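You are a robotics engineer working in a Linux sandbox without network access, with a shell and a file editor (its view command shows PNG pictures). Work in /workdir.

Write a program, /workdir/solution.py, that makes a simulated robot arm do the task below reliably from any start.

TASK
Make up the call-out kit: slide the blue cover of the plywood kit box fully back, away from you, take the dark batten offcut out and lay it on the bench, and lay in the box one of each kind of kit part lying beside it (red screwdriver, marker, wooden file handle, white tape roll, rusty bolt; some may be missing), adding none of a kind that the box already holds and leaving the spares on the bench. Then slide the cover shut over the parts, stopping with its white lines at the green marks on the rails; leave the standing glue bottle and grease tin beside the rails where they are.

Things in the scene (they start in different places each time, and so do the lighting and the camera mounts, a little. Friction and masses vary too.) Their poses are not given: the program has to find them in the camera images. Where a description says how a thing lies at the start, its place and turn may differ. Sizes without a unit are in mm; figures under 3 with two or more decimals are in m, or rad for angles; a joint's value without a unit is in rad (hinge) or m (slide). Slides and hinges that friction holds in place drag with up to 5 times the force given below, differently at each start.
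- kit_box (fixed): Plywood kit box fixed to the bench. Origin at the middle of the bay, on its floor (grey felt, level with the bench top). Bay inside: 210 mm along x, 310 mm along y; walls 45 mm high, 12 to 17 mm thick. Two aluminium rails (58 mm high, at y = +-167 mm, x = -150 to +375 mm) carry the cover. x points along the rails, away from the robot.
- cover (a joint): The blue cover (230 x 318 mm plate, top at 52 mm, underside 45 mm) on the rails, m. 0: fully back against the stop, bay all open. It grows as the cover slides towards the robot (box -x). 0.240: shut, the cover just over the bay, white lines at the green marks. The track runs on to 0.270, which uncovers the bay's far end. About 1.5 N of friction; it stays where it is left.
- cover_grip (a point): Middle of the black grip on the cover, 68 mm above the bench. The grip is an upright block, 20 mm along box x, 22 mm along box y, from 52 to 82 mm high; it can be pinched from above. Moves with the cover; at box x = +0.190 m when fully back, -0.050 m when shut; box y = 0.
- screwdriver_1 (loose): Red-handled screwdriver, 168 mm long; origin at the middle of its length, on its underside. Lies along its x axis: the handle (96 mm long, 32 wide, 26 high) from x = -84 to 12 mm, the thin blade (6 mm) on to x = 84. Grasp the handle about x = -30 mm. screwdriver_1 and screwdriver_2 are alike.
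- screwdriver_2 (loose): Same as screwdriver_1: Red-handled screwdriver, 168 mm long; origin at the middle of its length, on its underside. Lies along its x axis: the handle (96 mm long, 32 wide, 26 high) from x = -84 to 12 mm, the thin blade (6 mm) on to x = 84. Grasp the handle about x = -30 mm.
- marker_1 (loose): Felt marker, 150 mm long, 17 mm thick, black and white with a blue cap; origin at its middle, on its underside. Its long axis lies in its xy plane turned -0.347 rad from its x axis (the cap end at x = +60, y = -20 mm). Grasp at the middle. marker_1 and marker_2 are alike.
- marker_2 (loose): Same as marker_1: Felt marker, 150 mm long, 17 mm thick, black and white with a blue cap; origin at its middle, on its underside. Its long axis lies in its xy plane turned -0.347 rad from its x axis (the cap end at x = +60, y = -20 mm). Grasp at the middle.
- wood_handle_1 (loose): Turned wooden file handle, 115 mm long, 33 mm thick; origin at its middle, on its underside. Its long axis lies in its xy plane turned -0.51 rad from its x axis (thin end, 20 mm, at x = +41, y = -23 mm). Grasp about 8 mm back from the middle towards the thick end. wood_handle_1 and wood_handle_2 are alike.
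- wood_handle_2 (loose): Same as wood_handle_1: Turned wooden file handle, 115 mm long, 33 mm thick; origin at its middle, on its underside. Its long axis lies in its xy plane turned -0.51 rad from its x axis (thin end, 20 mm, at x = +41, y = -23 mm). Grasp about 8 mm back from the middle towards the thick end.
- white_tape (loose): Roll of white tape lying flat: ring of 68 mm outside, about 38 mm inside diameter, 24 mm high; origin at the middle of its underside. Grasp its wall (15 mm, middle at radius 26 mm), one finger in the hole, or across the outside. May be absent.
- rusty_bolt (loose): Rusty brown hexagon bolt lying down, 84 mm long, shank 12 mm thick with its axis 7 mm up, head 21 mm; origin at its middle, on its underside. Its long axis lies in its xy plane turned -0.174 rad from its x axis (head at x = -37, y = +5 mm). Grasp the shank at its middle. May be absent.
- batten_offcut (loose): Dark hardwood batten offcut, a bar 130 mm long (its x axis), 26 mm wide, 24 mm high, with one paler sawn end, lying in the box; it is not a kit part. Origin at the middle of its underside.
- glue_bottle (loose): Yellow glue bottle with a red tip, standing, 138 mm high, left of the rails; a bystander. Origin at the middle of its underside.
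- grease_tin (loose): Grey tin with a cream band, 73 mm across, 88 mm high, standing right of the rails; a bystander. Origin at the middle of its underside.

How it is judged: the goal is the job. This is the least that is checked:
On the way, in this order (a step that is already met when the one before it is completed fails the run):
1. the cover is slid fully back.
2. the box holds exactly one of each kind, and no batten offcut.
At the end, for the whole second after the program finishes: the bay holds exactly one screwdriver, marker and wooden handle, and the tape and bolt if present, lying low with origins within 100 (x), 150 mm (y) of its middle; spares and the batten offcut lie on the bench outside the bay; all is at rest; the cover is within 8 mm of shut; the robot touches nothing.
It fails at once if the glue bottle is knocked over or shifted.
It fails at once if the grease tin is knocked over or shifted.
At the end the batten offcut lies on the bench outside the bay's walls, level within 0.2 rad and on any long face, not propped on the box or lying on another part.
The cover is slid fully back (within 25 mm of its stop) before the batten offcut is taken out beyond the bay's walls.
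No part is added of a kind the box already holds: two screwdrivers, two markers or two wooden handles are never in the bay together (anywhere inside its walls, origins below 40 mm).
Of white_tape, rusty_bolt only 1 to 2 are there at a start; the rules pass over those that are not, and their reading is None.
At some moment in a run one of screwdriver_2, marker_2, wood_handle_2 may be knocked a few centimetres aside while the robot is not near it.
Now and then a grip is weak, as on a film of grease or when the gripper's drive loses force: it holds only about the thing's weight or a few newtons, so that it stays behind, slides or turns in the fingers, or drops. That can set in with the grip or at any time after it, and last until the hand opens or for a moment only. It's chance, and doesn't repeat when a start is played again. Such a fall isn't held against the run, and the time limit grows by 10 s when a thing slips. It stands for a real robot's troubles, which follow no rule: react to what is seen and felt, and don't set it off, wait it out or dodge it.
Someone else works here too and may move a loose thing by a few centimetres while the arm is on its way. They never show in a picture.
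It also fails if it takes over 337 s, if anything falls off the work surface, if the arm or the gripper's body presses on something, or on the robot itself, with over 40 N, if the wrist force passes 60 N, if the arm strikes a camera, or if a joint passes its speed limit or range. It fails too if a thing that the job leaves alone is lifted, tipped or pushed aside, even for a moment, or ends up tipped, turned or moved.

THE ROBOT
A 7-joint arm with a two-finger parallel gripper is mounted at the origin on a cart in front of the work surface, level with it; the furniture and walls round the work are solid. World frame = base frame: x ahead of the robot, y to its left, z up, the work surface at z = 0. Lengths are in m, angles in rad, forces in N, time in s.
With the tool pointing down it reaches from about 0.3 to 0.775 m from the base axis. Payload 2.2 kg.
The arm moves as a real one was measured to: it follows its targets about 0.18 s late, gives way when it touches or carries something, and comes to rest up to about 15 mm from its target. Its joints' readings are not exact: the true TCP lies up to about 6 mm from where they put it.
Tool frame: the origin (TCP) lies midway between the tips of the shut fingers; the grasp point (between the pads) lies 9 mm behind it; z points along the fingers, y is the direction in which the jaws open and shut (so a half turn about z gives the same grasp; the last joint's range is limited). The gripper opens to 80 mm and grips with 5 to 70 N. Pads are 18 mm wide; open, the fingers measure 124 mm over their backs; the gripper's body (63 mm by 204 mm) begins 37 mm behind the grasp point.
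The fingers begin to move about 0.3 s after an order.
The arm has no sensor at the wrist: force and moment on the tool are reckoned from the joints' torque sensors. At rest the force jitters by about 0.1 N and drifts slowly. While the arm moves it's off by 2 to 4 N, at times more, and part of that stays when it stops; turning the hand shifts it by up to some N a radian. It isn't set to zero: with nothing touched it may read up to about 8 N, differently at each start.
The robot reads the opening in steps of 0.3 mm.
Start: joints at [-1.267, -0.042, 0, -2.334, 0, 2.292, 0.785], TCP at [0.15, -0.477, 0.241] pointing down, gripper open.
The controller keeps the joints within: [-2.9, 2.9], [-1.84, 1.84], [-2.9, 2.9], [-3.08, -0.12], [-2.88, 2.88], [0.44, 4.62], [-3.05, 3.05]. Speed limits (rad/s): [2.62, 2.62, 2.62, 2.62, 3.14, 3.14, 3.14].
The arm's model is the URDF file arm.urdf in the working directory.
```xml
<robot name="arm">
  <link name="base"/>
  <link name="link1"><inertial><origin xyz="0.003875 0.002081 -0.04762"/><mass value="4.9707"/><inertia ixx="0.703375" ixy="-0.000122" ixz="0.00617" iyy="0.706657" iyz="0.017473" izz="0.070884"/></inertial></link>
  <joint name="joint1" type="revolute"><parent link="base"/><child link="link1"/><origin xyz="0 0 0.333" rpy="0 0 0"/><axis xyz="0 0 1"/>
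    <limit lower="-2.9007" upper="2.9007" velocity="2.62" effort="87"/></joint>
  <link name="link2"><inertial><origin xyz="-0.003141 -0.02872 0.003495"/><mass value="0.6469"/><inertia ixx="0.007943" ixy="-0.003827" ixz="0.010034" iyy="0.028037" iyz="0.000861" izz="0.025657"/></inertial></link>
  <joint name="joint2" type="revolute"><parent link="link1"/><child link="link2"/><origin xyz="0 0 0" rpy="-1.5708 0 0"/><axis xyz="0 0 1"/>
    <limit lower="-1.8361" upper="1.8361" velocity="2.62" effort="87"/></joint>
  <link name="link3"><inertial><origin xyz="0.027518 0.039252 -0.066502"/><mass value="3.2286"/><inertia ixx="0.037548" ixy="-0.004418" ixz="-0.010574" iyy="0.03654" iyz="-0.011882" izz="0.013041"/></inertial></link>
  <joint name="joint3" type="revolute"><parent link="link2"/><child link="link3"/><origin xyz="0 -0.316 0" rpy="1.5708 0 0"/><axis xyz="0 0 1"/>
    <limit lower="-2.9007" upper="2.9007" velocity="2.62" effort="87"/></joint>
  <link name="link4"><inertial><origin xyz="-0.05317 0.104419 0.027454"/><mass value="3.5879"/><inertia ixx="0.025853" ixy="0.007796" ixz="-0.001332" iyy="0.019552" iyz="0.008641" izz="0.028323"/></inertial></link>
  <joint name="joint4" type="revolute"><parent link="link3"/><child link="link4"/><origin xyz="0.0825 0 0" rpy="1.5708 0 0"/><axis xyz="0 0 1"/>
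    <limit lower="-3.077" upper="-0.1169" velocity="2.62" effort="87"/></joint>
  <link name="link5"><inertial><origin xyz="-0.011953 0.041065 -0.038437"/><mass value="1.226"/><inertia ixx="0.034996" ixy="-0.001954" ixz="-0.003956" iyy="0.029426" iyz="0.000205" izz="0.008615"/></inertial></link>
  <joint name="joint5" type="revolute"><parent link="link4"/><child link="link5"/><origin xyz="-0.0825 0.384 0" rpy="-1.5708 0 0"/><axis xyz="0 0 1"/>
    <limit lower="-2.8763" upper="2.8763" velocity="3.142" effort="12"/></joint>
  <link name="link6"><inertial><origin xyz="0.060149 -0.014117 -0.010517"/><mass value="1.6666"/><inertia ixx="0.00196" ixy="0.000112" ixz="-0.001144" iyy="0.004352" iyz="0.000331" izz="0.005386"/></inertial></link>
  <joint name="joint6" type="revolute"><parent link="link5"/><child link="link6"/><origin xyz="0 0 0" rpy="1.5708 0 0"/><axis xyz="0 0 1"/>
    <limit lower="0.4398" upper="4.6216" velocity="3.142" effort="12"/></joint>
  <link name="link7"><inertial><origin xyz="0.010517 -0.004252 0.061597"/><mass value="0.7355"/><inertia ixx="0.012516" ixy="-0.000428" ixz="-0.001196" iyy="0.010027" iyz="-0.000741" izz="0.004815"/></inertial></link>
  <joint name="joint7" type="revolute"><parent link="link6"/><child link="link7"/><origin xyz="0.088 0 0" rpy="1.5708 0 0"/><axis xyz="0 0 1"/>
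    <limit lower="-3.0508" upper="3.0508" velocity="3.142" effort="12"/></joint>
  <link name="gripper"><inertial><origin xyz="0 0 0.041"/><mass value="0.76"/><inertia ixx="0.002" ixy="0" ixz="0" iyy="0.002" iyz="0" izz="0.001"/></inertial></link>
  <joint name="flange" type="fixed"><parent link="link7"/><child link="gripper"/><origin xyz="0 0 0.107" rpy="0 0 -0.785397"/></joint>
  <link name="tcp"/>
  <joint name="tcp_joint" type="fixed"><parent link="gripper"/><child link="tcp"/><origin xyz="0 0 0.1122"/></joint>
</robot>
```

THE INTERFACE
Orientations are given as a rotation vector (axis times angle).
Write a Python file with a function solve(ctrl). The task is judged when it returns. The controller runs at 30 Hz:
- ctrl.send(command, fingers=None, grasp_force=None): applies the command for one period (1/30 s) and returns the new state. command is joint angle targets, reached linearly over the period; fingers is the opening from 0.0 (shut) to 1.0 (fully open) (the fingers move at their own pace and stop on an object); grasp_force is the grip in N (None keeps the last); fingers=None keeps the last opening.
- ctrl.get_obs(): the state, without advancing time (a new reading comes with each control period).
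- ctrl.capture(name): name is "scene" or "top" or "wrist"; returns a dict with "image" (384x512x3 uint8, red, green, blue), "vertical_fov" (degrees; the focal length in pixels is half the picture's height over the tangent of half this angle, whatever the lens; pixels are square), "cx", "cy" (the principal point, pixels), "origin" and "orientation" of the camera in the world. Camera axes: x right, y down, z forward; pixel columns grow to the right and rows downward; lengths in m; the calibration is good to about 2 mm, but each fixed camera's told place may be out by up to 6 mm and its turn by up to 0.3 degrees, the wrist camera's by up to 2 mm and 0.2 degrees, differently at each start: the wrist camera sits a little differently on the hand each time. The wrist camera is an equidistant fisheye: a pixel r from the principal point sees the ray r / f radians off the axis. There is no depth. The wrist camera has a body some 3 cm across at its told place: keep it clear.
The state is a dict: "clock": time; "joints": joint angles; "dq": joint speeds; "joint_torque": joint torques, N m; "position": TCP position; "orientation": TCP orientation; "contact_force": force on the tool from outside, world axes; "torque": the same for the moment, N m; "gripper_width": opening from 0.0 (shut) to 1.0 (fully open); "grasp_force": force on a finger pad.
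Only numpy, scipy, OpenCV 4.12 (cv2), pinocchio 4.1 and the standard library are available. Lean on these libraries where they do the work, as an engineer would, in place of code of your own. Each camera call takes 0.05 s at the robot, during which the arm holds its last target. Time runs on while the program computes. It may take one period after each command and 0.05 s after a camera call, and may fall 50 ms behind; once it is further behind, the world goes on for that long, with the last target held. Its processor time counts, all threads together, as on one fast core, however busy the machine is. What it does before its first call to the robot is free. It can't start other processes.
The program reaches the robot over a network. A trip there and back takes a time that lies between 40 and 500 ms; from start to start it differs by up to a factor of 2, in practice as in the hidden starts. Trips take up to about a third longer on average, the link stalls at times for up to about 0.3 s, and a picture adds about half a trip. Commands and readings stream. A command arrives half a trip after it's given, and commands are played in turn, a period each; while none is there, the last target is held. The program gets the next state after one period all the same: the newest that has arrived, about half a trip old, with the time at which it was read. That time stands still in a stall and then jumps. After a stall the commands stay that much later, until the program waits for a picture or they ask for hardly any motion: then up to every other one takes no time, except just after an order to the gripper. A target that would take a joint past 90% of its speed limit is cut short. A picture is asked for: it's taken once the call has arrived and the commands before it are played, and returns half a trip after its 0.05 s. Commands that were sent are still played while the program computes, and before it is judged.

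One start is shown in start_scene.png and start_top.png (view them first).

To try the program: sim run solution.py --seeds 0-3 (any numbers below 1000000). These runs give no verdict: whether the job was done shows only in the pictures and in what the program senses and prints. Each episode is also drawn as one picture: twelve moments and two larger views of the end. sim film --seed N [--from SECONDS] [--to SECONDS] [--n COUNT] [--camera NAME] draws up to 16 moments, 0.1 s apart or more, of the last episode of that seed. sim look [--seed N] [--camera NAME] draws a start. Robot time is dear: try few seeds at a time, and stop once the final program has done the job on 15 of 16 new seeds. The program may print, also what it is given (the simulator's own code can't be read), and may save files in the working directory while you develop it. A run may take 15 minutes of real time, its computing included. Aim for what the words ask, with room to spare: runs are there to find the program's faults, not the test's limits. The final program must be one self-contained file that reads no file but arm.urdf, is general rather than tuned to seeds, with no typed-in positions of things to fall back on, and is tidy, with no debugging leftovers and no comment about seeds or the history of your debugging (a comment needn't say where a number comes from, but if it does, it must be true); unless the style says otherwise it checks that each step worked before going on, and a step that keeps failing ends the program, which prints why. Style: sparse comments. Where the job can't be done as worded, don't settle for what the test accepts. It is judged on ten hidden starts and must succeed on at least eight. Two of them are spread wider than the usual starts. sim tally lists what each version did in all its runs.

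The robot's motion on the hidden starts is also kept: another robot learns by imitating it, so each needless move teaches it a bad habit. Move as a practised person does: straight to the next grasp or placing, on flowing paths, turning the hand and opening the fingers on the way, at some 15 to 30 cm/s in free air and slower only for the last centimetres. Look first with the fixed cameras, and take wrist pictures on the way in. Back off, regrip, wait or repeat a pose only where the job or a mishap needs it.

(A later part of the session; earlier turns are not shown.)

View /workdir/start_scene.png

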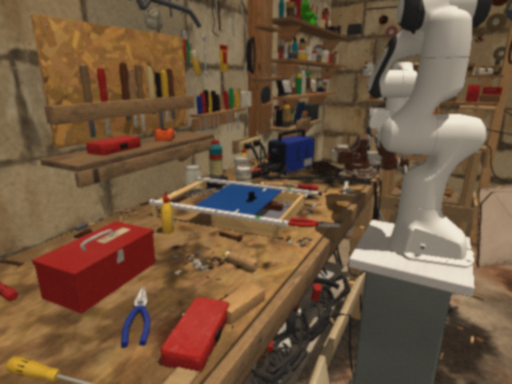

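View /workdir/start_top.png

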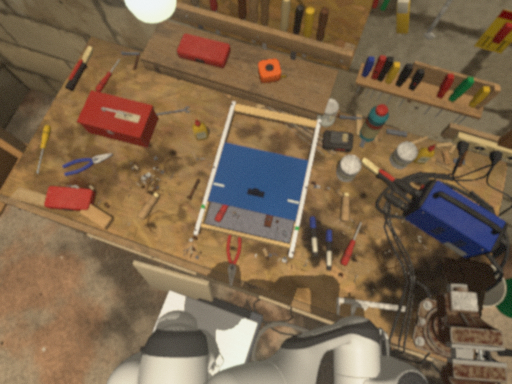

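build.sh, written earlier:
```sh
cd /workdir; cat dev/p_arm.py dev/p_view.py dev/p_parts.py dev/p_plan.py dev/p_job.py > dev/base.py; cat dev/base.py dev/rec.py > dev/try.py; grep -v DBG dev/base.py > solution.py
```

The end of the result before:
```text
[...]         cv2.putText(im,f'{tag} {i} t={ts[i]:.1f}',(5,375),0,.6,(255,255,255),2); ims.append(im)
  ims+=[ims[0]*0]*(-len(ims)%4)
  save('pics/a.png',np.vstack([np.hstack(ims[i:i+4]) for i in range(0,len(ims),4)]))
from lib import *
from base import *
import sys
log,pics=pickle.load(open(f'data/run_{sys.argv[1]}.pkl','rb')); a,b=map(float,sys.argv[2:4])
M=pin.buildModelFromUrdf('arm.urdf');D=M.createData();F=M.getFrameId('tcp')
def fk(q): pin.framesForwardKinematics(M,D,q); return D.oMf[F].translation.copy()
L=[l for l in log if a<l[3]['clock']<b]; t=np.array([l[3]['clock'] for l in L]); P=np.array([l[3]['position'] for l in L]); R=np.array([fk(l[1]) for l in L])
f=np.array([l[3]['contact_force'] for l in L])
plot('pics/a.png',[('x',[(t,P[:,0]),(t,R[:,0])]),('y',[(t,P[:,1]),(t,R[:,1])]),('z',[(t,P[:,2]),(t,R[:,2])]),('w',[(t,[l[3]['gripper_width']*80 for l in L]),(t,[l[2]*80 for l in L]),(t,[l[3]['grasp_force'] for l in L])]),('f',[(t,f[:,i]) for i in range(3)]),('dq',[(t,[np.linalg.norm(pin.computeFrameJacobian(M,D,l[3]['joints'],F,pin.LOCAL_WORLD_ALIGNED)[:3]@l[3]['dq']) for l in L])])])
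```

```bash
cd /workdir && cat > dev/v16.py <<'E'
from show import *
log,pics=pickle.load(open('data/run_9778.pkl','rb'))
caps=[pics[0][1]]+[pickle.load(open(f,'rb'))['top'] for f in sorted(glob.glob('data/cap_*'))]
for n,c in enumerate(caps):
    v=View(c); b=Box.find(v); b.refine(v); S=Scene(b,find_bystanders(v,b),find_bulky(v,b)); P=Plan(v,b,np.array([.53,0]),(.29,.62))
    ps=distinct(p for k in KIT for p in P.find(k,k.enough[0]))
    for p in ps:
        if not S.in_bay(p) and (S.on_track(p) or p.kind is BOLT and p.score<.66): print(n-1,p.kind.name,round(p.score,2),b.local(p.xy).round(3),round(wrap(p.yaw-b.yaw,np.pi),2),S.on_track(p))
log,vs,ts,b=load('9548')
for i in (-4,-3,-2):
    v=vs[i]; b.refine(v); P=Plan(v,b,v.tcp[:2],(.2,.24))
    print([(p.kind.name,round(p.score,2),round(P.shows(p),2)) for k in KINDS for p in P.find(k,.3) if abs(b.local(p.xy)[1])<.16])
E
python3 dev/v16.py; python3 dev/show.py 9548:-4,-3,-2
```

View /workdir/pics/a.png

```text
-1 bolt 0.46 [ 0.181 -0.089] 1.56 True
0 bolt 0.63 [-0.054 -0.531] -0.24 False
8 bolt 0.45 [ 0.179 -0.109] -1.51 True
10 bolt 0.65 [0.141 0.224] -0.07 False
32 bolt 0.41 [ 0.197 -0.089] -1.53 True
34 bolt 0.57 [ 0.101 -0.29 ] 0.0 False
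38 tape 0.84 [ 0.208 -0.141] 0.11 True
42 bolt 0.6 [0.126 0.323] -0.54 False
54 bolt 0.5 [ 0.203 -0.297] -0.17 False
59 bolt 0.43 [0.087 0.55 ] -1.26 False
[('screwdriver', 0.92, np.float64(1.0)), ('marker', 0.89, np.float64(1.0)), ('handle', 0.96, np.float64(1.0)), ('handle', 0.43, np.float64(1.0)), ('tape', 0.95, np.float64(1.0)), ('tape', 0.42, np.float64(1.0)), ('tape', 0.42, np.float64(1.0)), ('tape', 0.33, np.float64(1.0)), ('bolt', 0.41, np.float64(1.0))]
[('screwdriver', 0.64, np.float64(0.71)), ('screwdriver', 0.35, np.float64(0.87)), ('marker', 0.58, np.float64(0.82)), ('handle', 0.74, np.float64(0.82)), ('handle', 0.59, np.float64(0.84)), ('handle', 0.49, np.float64(1.0)), ('handle', 0.46, np.float64(1.0)), ('handle', 0.44, np.float64(0.92)), ('tape', 0.5, np.float64(0.57)), ('tape', 0.36, np.float64(1.0)), ('tape', 0.36, np.float64(0.7)), ('tape', 0.33, np.float64(0.9)), ('tape', 0.32, np.float64(0.75)), ('bolt', 0.77, np.float64(1.0))]
[('screwdriver', 0.92, np.float64(1.0)), ('marker', 0.9, np.float64(1.0)), ('handle', 0.96, np.float64(1.0)), ('handle', 0.37, np.float64(1.0)), ('tape', 0.96, np.float64(1.0)), ('tape', 0.41, np.float64(1.0)), ('tape', 0.32, np.float64(1.0)), ('bolt', 0.46, np.float64(1.0))]
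```

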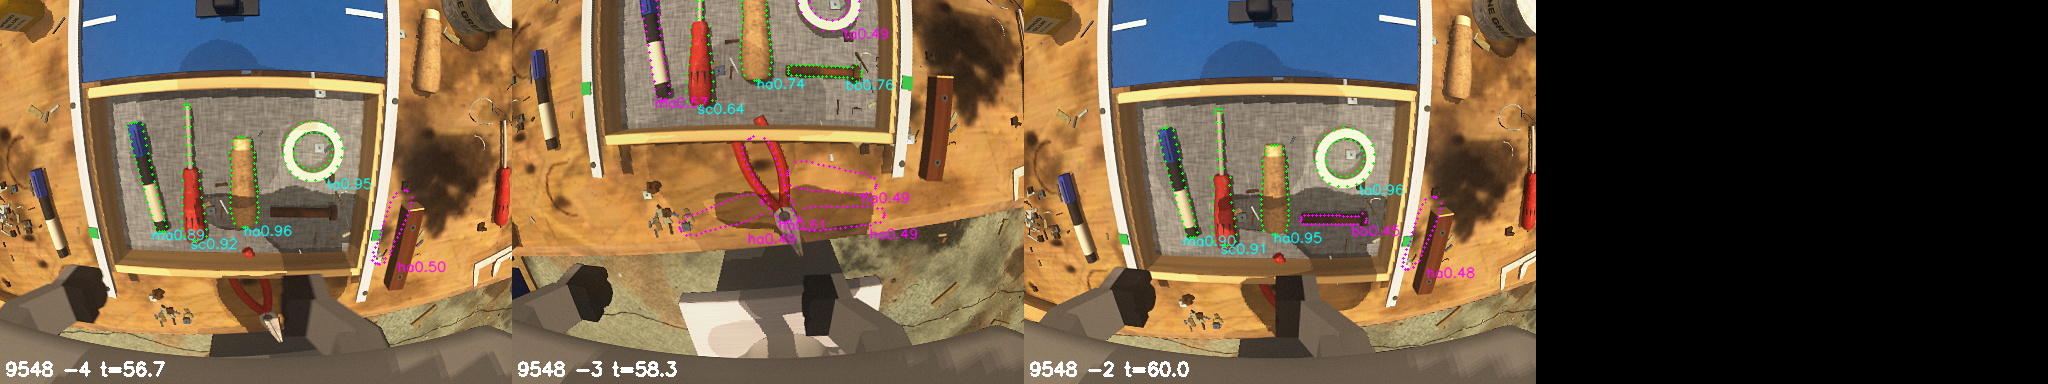

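```bash
cd /workdir && PYTHONPATH=dev python3 - <<'E'
from sub import sub
sub('dev/p_parts.py',
('''        ("rust", axis(-38, -35, 35, 38), axis(-48, -51, 51, 48), 0.5)])],
    depth=(2''','''        ("rust", axis(-38, -35, 35, 38), axis(-48, -51, 51, 48), 0.5)]),
        ("rust on felt", 0, [
        ("rust on felt", axis(*range(-38, 39, 4)), None, 0),
        ("rust on felt", k.sides(-37, 37, -4, 10), k.sides(-37, 37, 6, 10), 0.5),
        ("warm", k.sides(-37, 37, -4, 10), k.sides(-37, 37, 7, 10), 0.12),
        ("light", k.sides(-37, 37, 7, 10), k.sides(-37, 37, -4, 10), 0.2),
        ("rust on felt", axis(-38, -35, 35, 38), axis(-48, -51, 51, 48), 0.5)])],
    depth=(2'''),
('''            self.anchors["wood on felt"] = self._blobs(maps["wood on felt"], 0.01, 0.02)
''','''            self.anchors["wood on felt"] = self._blobs(maps["wood on felt"], 0.01, 0.02)
            self.anchors["rust on felt"] = self._blobs(maps["rust on felt"], 0.004, 0.016)
'''),
('''                "blue": ramp''','''                "rust on felt": ramp(warmer, -0.08, 0.02) * (1 - near_red) * self.open * bay,
                "blue": ramp'''),
('''anchor_map in ("red", "rust", "wood on felt")''','''anchor_map in ("red", "rust", "rust on felt", "wood on felt")'''))
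sub('dev/p_job.py',
('''            if not scene.in_bay(part) and len(scene.of_kind(part.kind)) < (2 if part.kind in PAIRED else 1):
''','''            doubtful = scene.in_bay(part) or scene.on_track(part) and part.score < 0.55
            if not doubtful and len(scene.of_kind(part.kind)) < (2 if part.kind in PAIRED else 1):
'''))
E
sh dev/build.sh; cat > dev/v17.py <<'E'
from show import *
R=[]
for f in sorted(glob.glob('data/run_*')):
    tag=f[9:-4]
    try: log,vs,ts,b=load(tag)
    except Exception as e: print(tag,e); continue
    for i,v in enumerate(vs[1:-1],1):
        if np.abs(b.local(v.tcp[:2])).max()>.13: continue
        P=Plan(v,b,v.tcp[:2],(.2,.24)); inb=lambda p:np.all(np.abs(b.local(p.xy))<BAY+.01)
        o,n=[max([p for p in P._match(BOLT,l) if inb(p)],key=lambda p:p.score,default=None) for l in BOLT.looks]
        if n and n.score>.35: R.append((n.score,o.score if o else 0,tag,i,v,n))
R.sort(key=lambda r:r[0]); print(len(R))
ims=[]
for s,o,tag,i,v,p in R[:72]:
    c,_,_=v.plan(p.xy,(.07,.035),.0008,.01,p.yaw); im=np.ascontiguousarray(np.uint8(c)[::-1,::-1,::-1]); cv2.putText(im,f'{s:.2f}/{o:.2f}',(1,12),0,.42,(0,255,255),1); cv2.putText(im,f'{tag}:{i}',(1,170),0,.42,(0,255,255),1); ims.append(im)
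ims+=[ims[0]*0]*(-len(ims)%18)
cv2.imwrite('pics/a.png',np.vstack([np.hstack(ims[i:i+18]) for i in range(0,len(ims),18)]))
print([(round(r[0],2),round(r[1],2)) for r in R[72:]])
E
python3 dev/v17.py
```

View /workdir/pics/a.png

```text
106
[(0.56, 0.18), (0.57, 0), (0.6, 0.59), (0.6, 0.23), (0.6, 0.2), (0.61, 0), (0.66, 0.66), (0.7, 0.72), (0.71, 0.66), (0.74, 0.74), (0.74, 0.78), (0.77, 0.74), (0.77, 0.75), (0.8, 0.8), (0.86, 0.89), (0.87, 0.87), (0.91, 0.91), (0.92, 0.73), (0.93, 0.95), (0.94, 0.49), (0.94, 0.94), (0.94, 0.45), (0.94, 0.39), (0.94, 0.92), (0.94, 0.94), (0.94, 0.92), (0.95, 0.86), (0.95, 0.95), (0.95, 0.93), (0.95, 0.95), (0.95, 0.95), (0.95, 0.95), (0.95, 0.95), (0.96, 0.96)]
```

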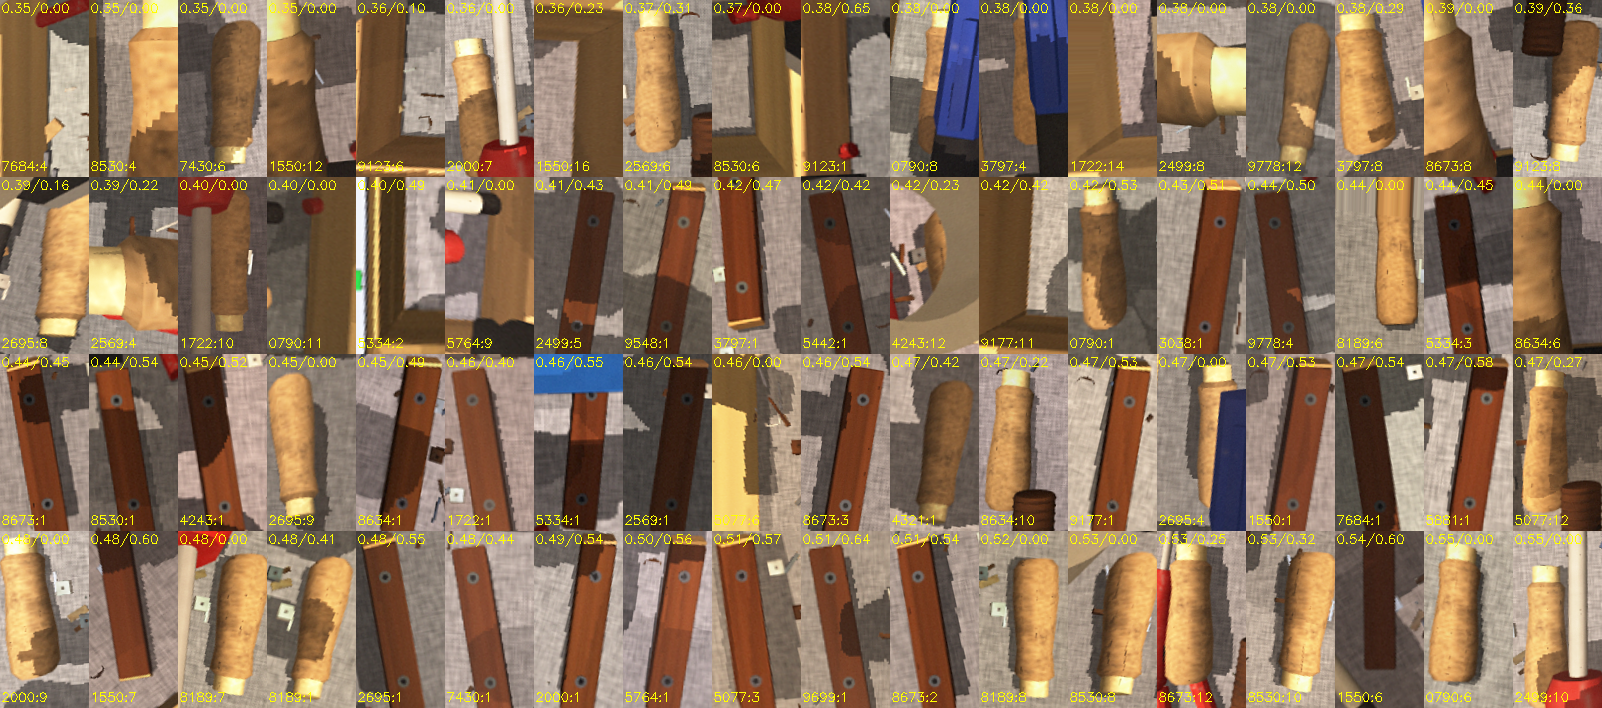

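```bash
cd /workdir && PYTHONPATH=dev python3 - <<'E'
from sub import sub
sub('dev/p_parts.py',
('''        ("rust on felt", k.sides(-37, 37, -4, 10), k.sides(-37, 37, 6, 10), 0.5),
        ("warm", k.sides(-37, 37, -4, 10), k.sides(-37, 37, 7, 10), 0.12),
        ("light", k.sides(-37, 37, 7, 10), k.sides(-37, 37, -4, 10), 0.2),
''','''        ("rust on felt", k.sides(-37, 37, -4, 10)[:10], k.sides(-37, 37, 6, 10)[:10], 0.5),
        ("rust on felt", k.sides(-37, 37, -4, 10)[10:], k.sides(-37, 37, 6, 10)[10:], 0.5),
        ("light", k.sides(-37, 37, 7, 10)[:10], k.sides(-37, 37, -4, 10)[:10], 0.2),
        ("light", k.sides(-37, 37, 7, 10)[10:], k.sides(-37, 37, -4, 10)[10:], 0.2),
'''))
E
sh dev/build.sh; python3 dev/v17.py
```

View /workdir/pics/a.png

```text
72
[]
```

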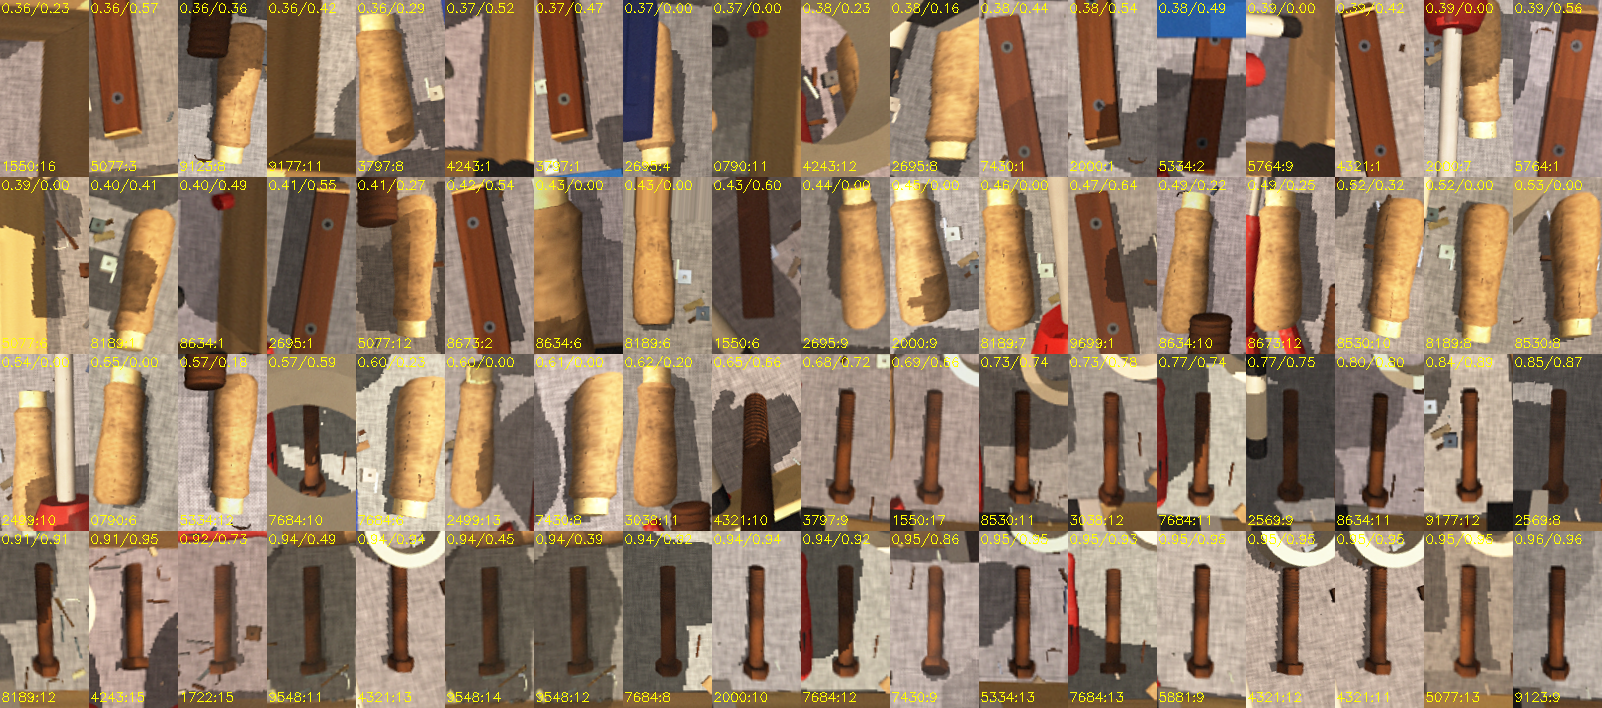

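```bash
cd /workdir && PYTHONPATH=dev python3 - <<'E'
from sub import sub
sub('dev/p_parts.py',
('''        ("rust on felt", k.sides(-37, 37, -4, 10)[:10], k.sides(-37, 37, 6, 10)[:10], 0.5),
        ("rust on felt", k.sides(-37, 37, -4, 10)[10:], k.sides(-37, 37, 6, 10)[10:], 0.5),
        ("light", k.sides(-37, 37, 7, 10)[:10], k.sides(-37, 37, -4, 10)[:10], 0.2),
        ("light", k.sides(-37, 37, 7, 10)[10:], k.sides(-37, 37, -4, 10)[10:], 0.2),
''','''        ("rust on felt", k.sides(-37, 37, -4, 10), k.sides(-37, 37, 6, 10), 0.5),
        ("light", k.sides(-37, 37, 7, 10), k.sides(-37, 37, -4, 10), 0.2),
        ("neutral", grid(np.arange(-26, 37, 7), [13]), None, 0),
        ("neutral", grid(np.arange(-26, 37, 7), [-13]), None, 0),
'''))
E
sh dev/build.sh; python3 dev/v17.py
```

View /workdir/pics/a.png

```text
42
[]
```

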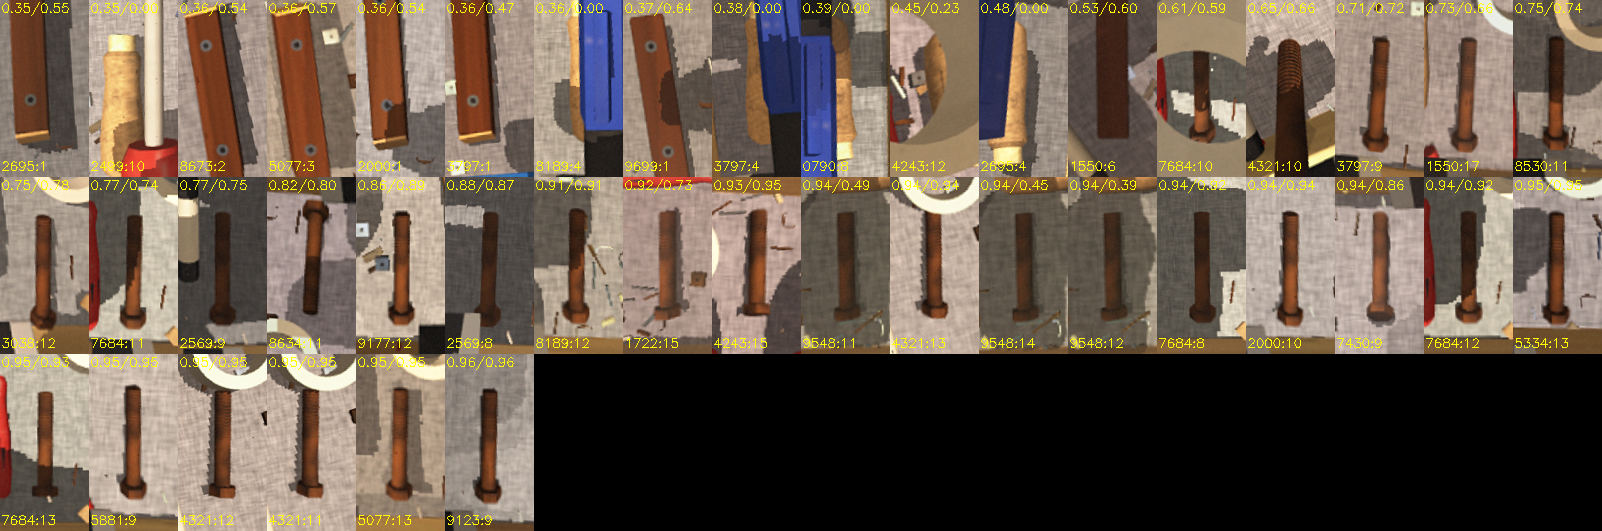

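```bash
cd /workdir && PYTHONPATH=dev python3 - <<'E'
from sub import sub
sub('dev/p_plan.py',
('''                if not self.in_bay(new) and (stale.score > new.score or self.in_bay(stale)):
''','''                boxed_twin = new.kind in PAIRED and self.in_bay(new)
                if not boxed_twin and (stale.score > new.score or self.in_bay(stale)):
'''))
sub('dev/p_job.py',
('''            arm.hold(0.2)
        arm.opening = GRIP_OPENING
''','''            arm.hold(0.2)
        held, arm.opening = arm.width > 0.012, GRIP_OPENING
'''),
('''        if (rest - arm.obs["contact_force"])[:2] @ way > np.median(drags) + 6:''','''        if held and (rest - arm.obs["contact_force"])[:2] @ way > np.median(drags) + 6:'''))
E
sh dev/build.sh; sim run solution.py --seeds 104-107 && python3 dev/ends.py 104 105 106 107
```

View /workdir/pics/b.png

```text
seed 104: ran (59.84 s, 2.17 s of it while the program computed)
  peaks (forces smoothed over 0.04 s; joint_speed as a share of its limit): {'wrist_N': 5.18, 'joint_speed': 0.51}; upsets: ['screwdriver_2 knocked at 27.9 s']
  printed:
       0.3 s  on the bench: marker, screwdriver, handle, screwdriver, bolt, handle
       9.7 s  the cover is back, 0 mm from its stop
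       9.7 s  in the box: marker
      51.3 s  in the box: marker, screwdriver, handle, bolt
      58.4 s  the cover is shut (lines +0.7 mm from the marks)
      58.4 s  the kit is made up
seed 105: ran (65.36 s, 1.78 s of it while the program computed)
  peaks (forces smoothed over 0.04 s; joint_speed as a share of its limit): {'wrist_N': 5.54, 'joint_speed': 0.33}; upsets: ['screwdriver_2 was moved 29 mm at 16.3 s', 'marker_2 knocked at 24.4 s']
  printed:
       0.3 s  on the bench: tape, marker, marker, screwdriver, bolt, handle, handle
      10.1 s  the cover is back, 0 mm from its stop
      10.1 s  in the box: screwdriver
      56.5 s  in the box: screwdriver, handle, marker, tape, bolt
      63.9 s  the cover is shut (lines +0.1 mm from the marks)
      63.9 s  the kit is made up
seed 106: ran (56.63 s, 1.21 s of it while the program computed)
  peaks (forces smoothed over 0.04 s; joint_speed as a share of its limit): {'wrist_N': 5.86, 'joint_speed': 0.38}; upsets: ['screwdriver_2 knocked at 37.7 s']
  printed:
       0.4 s  on the bench: tape, marker, handle, screwdriver, screwdriver, handle
      10.1 s  the cover is back, 0 mm from its stop
      10.1 s  in the box: marker
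      48.0 s  in the box: marker, handle, screwdriver, tape
      55.2 s  the cover is shut (lines +3.2 mm from the marks)
      55.2 s  the kit is made up
seed 107: ran (54.62 s, 1.47 s of it while the program computed)
  peaks (forces smoothed over 0.04 s; joint_speed as a share of its limit): {'wrist_N': 5.44, 'joint_speed': 0.3}; upsets: ['marker_2 knocked at 42.9 s']
  printed:
       0.3 s  on the bench: tape, marker, screwdriver, screwdriver, handle, handle
       9.7 s  the cover is back, 0 mm from its stop
       9.7 s  in the box: marker
      46.2 s  in the box: marker, handle, screwdriver, tape
      53.2 s  the cover is shut (lines +0.0 mm from the marks)
      53.2 s  the kit is made up
seed 104 drawn, picture: /workdir/pics/film_120_104.png
seed 105 drawn, picture: /workdir/pics/film_120_105.png
seed 106 drawn, picture: /workdir/pics/film_120_106.png
seed 107 drawn, picture: /workdir/pics/film_120_107.png
4 run
```

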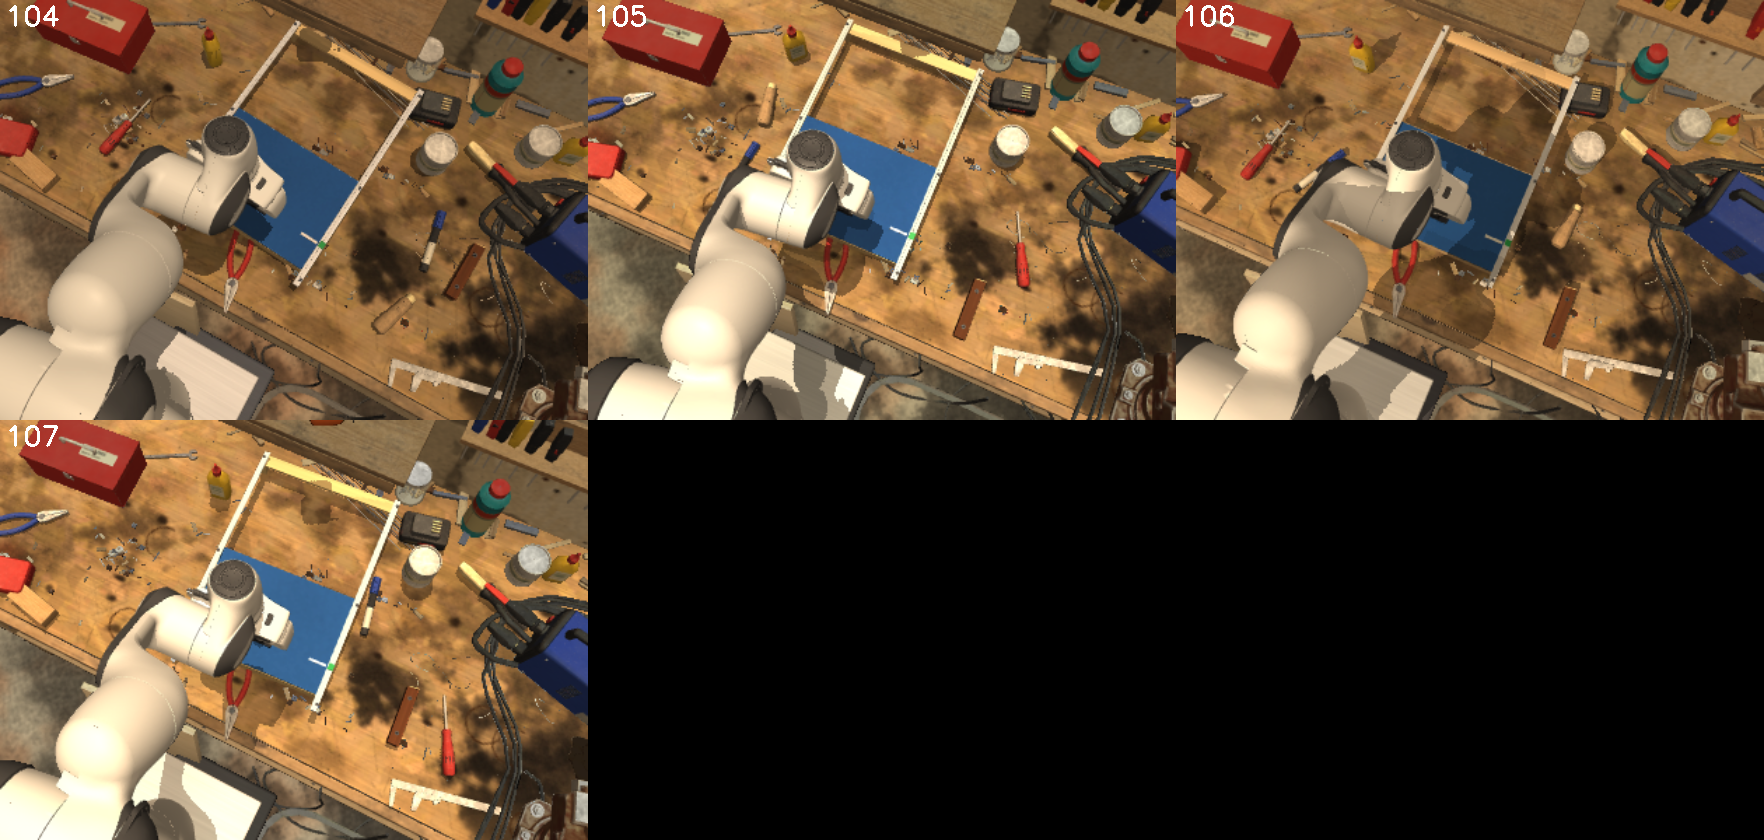

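```bash
cd /workdir && sim run solution.py --seeds 108-111 | tee /tmp/r2.txt; cat > dev/bays.py <<'E'
import sys,subprocess,cv2,numpy as np,glob,os
ims=[]
for a in sys.argv[1:]:
    s,t=a.split(':'); t=float(t)
    f=subprocess.run(f'sim film --seed {s} --from {t} --to {t+.1} --n 1 --camera wrist',shell=True,capture_output=True,text=True).stdout.split()[-1]
    im=cv2.imread(f); im=im[:225,:300] if im.shape[1]>700 and im.shape[0]<300 else im
    im=cv2.resize(im,(480,360)); e=cv2.imread(max(glob.glob(f'pics/film_*_{s}.png'),key=os.path.getmtime))[675:,600:][70:410,60:513]
    cv2.putText(im,s,(5,350),0,.9,(255,255,255),2); ims.append(np.hstack([im,cv2.resize(e,(480,360))]))
ims+=[ims[0]*0]*(len(ims)%2)
cv2.imwrite('pics/b.png',np.vstack([np.hstack(ims[i:i+2]) for i in range(0,len(ims),2)]))
E
cat > dev/times.sh <<'E'
awk '/^seed [0-9]+: /{s=$2; sub(":","",s)} /in the box/{t[s]=$1} END{for(k in t) printf "%s:%s\n",k,t[k]}' "$@" | sort
E
python3 dev/bays.py 104:51.3 105:56.5 106:48 107:46.2 $(sh dev/times.sh /tmp/r2.txt)
```

View /workdir/pics/b.png

```text
seed 108: ran (63.16 s, 2.09 s of it while the program computed)
  peaks (forces smoothed over 0.04 s; joint_speed as a share of its limit): {'wrist_N': 8.58, 'joint_speed': 0.45}; upsets: ['screwdriver_2 was moved 27 mm at 4.7 s', 'marker_2 knocked at 45.1 s']
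  printed:
       0.2 s  on the bench: tape, marker, bolt, screwdriver, screwdriver, handle, handle
       9.4 s  the cover is back, 0 mm from its stop
       9.4 s  in the box: marker
      54.8 s  in the box: marker, screwdriver, handle, tape, bolt
      61.8 s  the cover is shut (lines +0.9 mm from the marks)
      61.8 s  the kit is made up
seed 109: ran (55.78 s, 1.39 s of it while the program computed)
  peaks (forces smoothed over 0.04 s; joint_speed as a share of its limit): {'wrist_N': 7.42, 'joint_speed': 0.39}
  printed:
       0.4 s  on the bench: tape, marker, screwdriver, screwdriver, handle, handle
      10.2 s  the cover is back, 0 mm from its stop
      10.2 s  in the box: marker
      47.1 s  in the box: marker, screwdriver, handle, tape
      54.3 s  the cover is shut (lines +0.5 mm from the marks)
      54.3 s  the kit is made up
seed 110: ran (72.19 s, 1.85 s of it while the program computed)
  peaks (forces smoothed over 0.04 s; joint_speed as a share of its limit): {'wrist_N': 8.56, 'joint_speed': 0.45}; upsets: ['marker_2 knocked at 40.9 s']
  printed:
       0.2 s  on the bench: tape, marker, marker, screwdriver, handle, screwdriver, bolt
       9.6 s  the cover is back, 0 mm from its stop
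       9.6 s  in the box: handle
      13.0 s  lost the batten
      63.8 s  in the box: handle, screwdriver, marker, bolt, tape
      70.8 s  the cover is shut (lines +2.2 mm from the marks)
      70.8 s  the kit is made up
seed 111: ran (69.1 s, 1.85 s of it while the program computed)
  peaks (forces smoothed over 0.04 s; joint_speed as a share of its limit): {'wrist_N': 7.0, 'joint_speed': 0.43}; upsets: ['screwdriver_2 knocked at 10.7 s']
  printed:
       0.3 s  on the bench: tape, marker, screwdriver, screwdriver, handle, handle, bolt
       9.6 s  the cover is back, 0 mm from its stop
       9.6 s  in the box: marker
      40.5 s  lost the tape
      60.6 s  in the box: marker, handle, screwdriver, tape, bolt
      67.7 s  the cover is shut (lines +1.6 mm from the marks)
      67.7 s  the kit is made up
seed 108 drawn, picture: /workdir/pics/film_124_108.png
seed 109 drawn, picture: /workdir/pics/film_124_109.png
seed 110 drawn, picture: /workdir/pics/film_124_110.png
seed 111 drawn, picture: /workdir/pics/film_124_111.png
4 run
```

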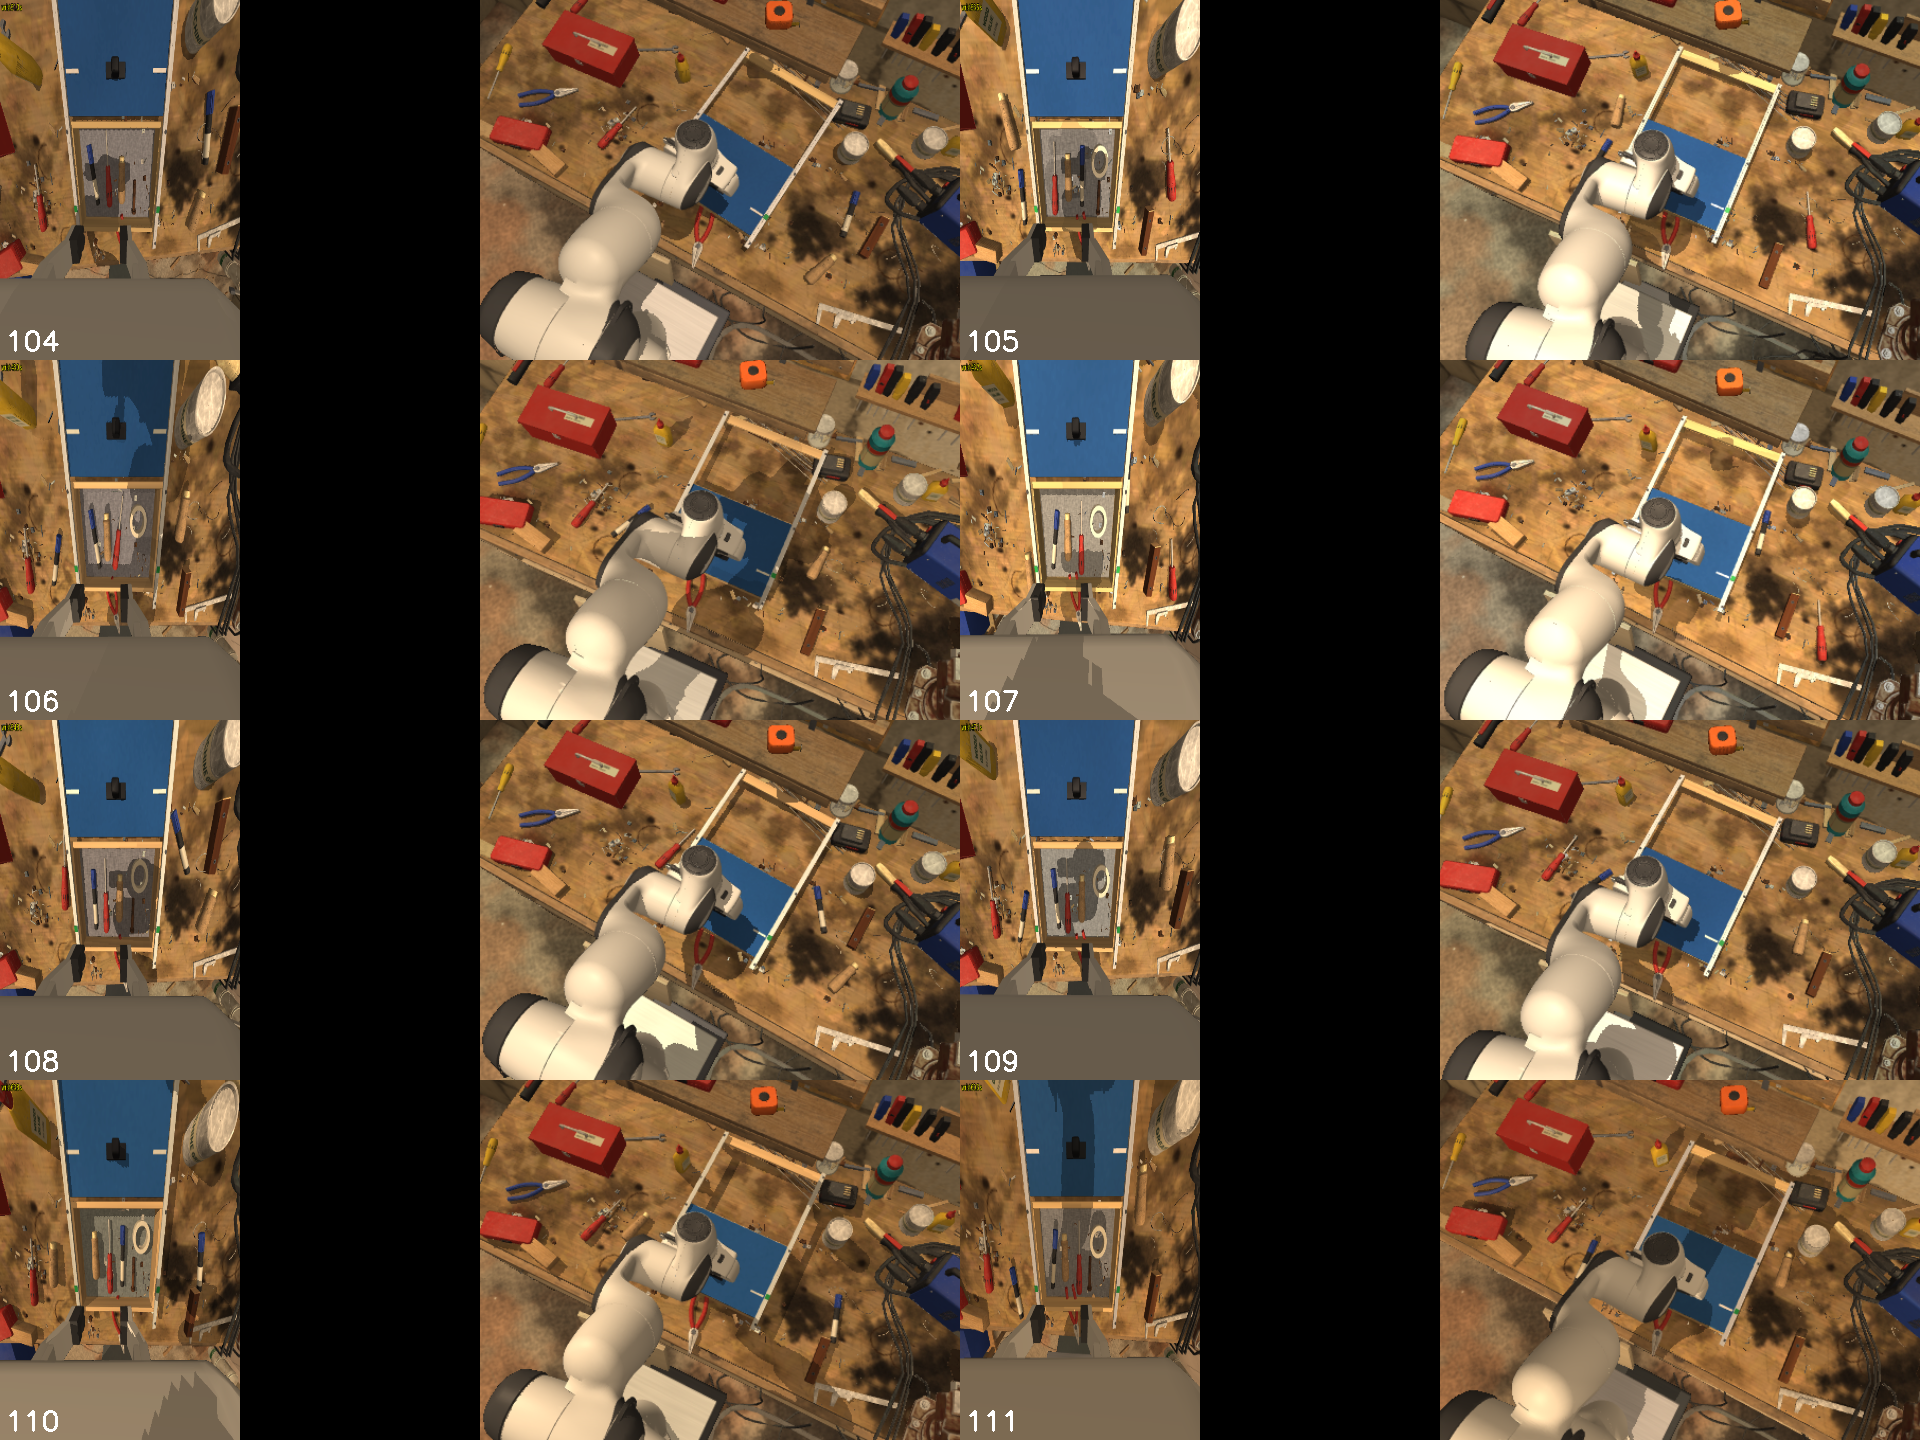

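```bash
cd /workdir && sed -i 's/im=im\[:225,:300\] if .*/im=im[:,:im.shape[1]\/\/2]/' dev/bays.py; sim film --seed 110 --from 10 --to 26 --n 16 --camera wrist | tee /tmp/f; cp $(awk '{print $NF}' /tmp/f) pics/a.png; sim run solution.py --seeds 112-115 | tee /tmp/r3.txt; python3 dev/bays.py $(sh dev/times.sh /tmp/r3.txt)
```

View /workdir/pics/a.png

View /workdir/pics/b.png

```text
picture: /workdir/pics/part_13_110.png
seed 112: ran (55.08 s, 1.48 s of it while the program computed)
  peaks (forces smoothed over 0.04 s; joint_speed as a share of its limit): {'wrist_N': 6.36, 'joint_speed': 0.3}; upsets: ['screwdriver_2 knocked at 45.6 s']
  printed:
       0.3 s  on the bench: tape, marker, screwdriver, screwdriver, handle, handle
       9.9 s  the cover is back, 0 mm from its stop
       9.9 s  in the box: marker
      46.4 s  in the box: marker, screwdriver, handle, tape
      53.7 s  the cover is shut (lines +3.0 mm from the marks)
      53.7 s  the kit is made up
seed 113: ran (56.71 s, 1.62 s of it while the program computed)
  peaks (forces smoothed over 0.04 s; joint_speed as a share of its limit): {'wrist_N': 6.18, 'joint_speed': 0.36}
  printed:
       0.3 s  on the bench: tape, marker, marker, handle, handle, screwdriver
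       9.7 s  the cover is back, 0 mm from its stop
       9.7 s  in the box: screwdriver
      48.0 s  in the box: screwdriver, handle, marker, tape
      55.3 s  the cover is shut (lines +1.0 mm from the marks)
      55.3 s  the kit is made up
seed 114: ran (60.19 s, 1.57 s of it while the program computed)
  peaks (forces smoothed over 0.04 s; joint_speed as a share of its limit): {'wrist_N': 7.0, 'joint_speed': 0.32}; upsets: ['screwdriver_2 knocked at 7.5 s']
  printed:
       0.3 s  on the bench: marker, marker, bolt, screwdriver, handle, screwdriver
       9.6 s  the cover is back, 0 mm from its stop
       9.6 s  in the box: handle
      13.1 s  lost the batten
      51.8 s  in the box: handle, marker, screwdriver, bolt
      58.8 s  the cover is shut (lines +0.4 mm from the marks)
      58.8 s  the kit is made up
seed 115: stopped at 50.18 s: the force at the wrist passed 60 N (50.18 s, 1.52 s of it while the program computed)
  peaks (forces smoothed over 0.04 s; joint_speed as a share of its limit): {'wrist_N': 60.64, 'joint_speed': 0.35}; upsets: ['screwdriver_2 knocked at 28.6 s']
  printed:
       0.4 s  on the bench: tape, marker, marker, screwdriver, handle, screwdriver, bolt
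       9.8 s  the cover is back, 1 mm from its stop
       9.8 s  in the box: handle
seed 112 drawn, picture: /workdir/pics/film_128_112.png
seed 113 drawn, picture: /workdir/pics/film_128_113.png
seed 114 drawn, picture: /workdir/pics/film_128_114.png
seed 115 drawn, picture: /workdir/pics/film_128_115.png
4 run
```

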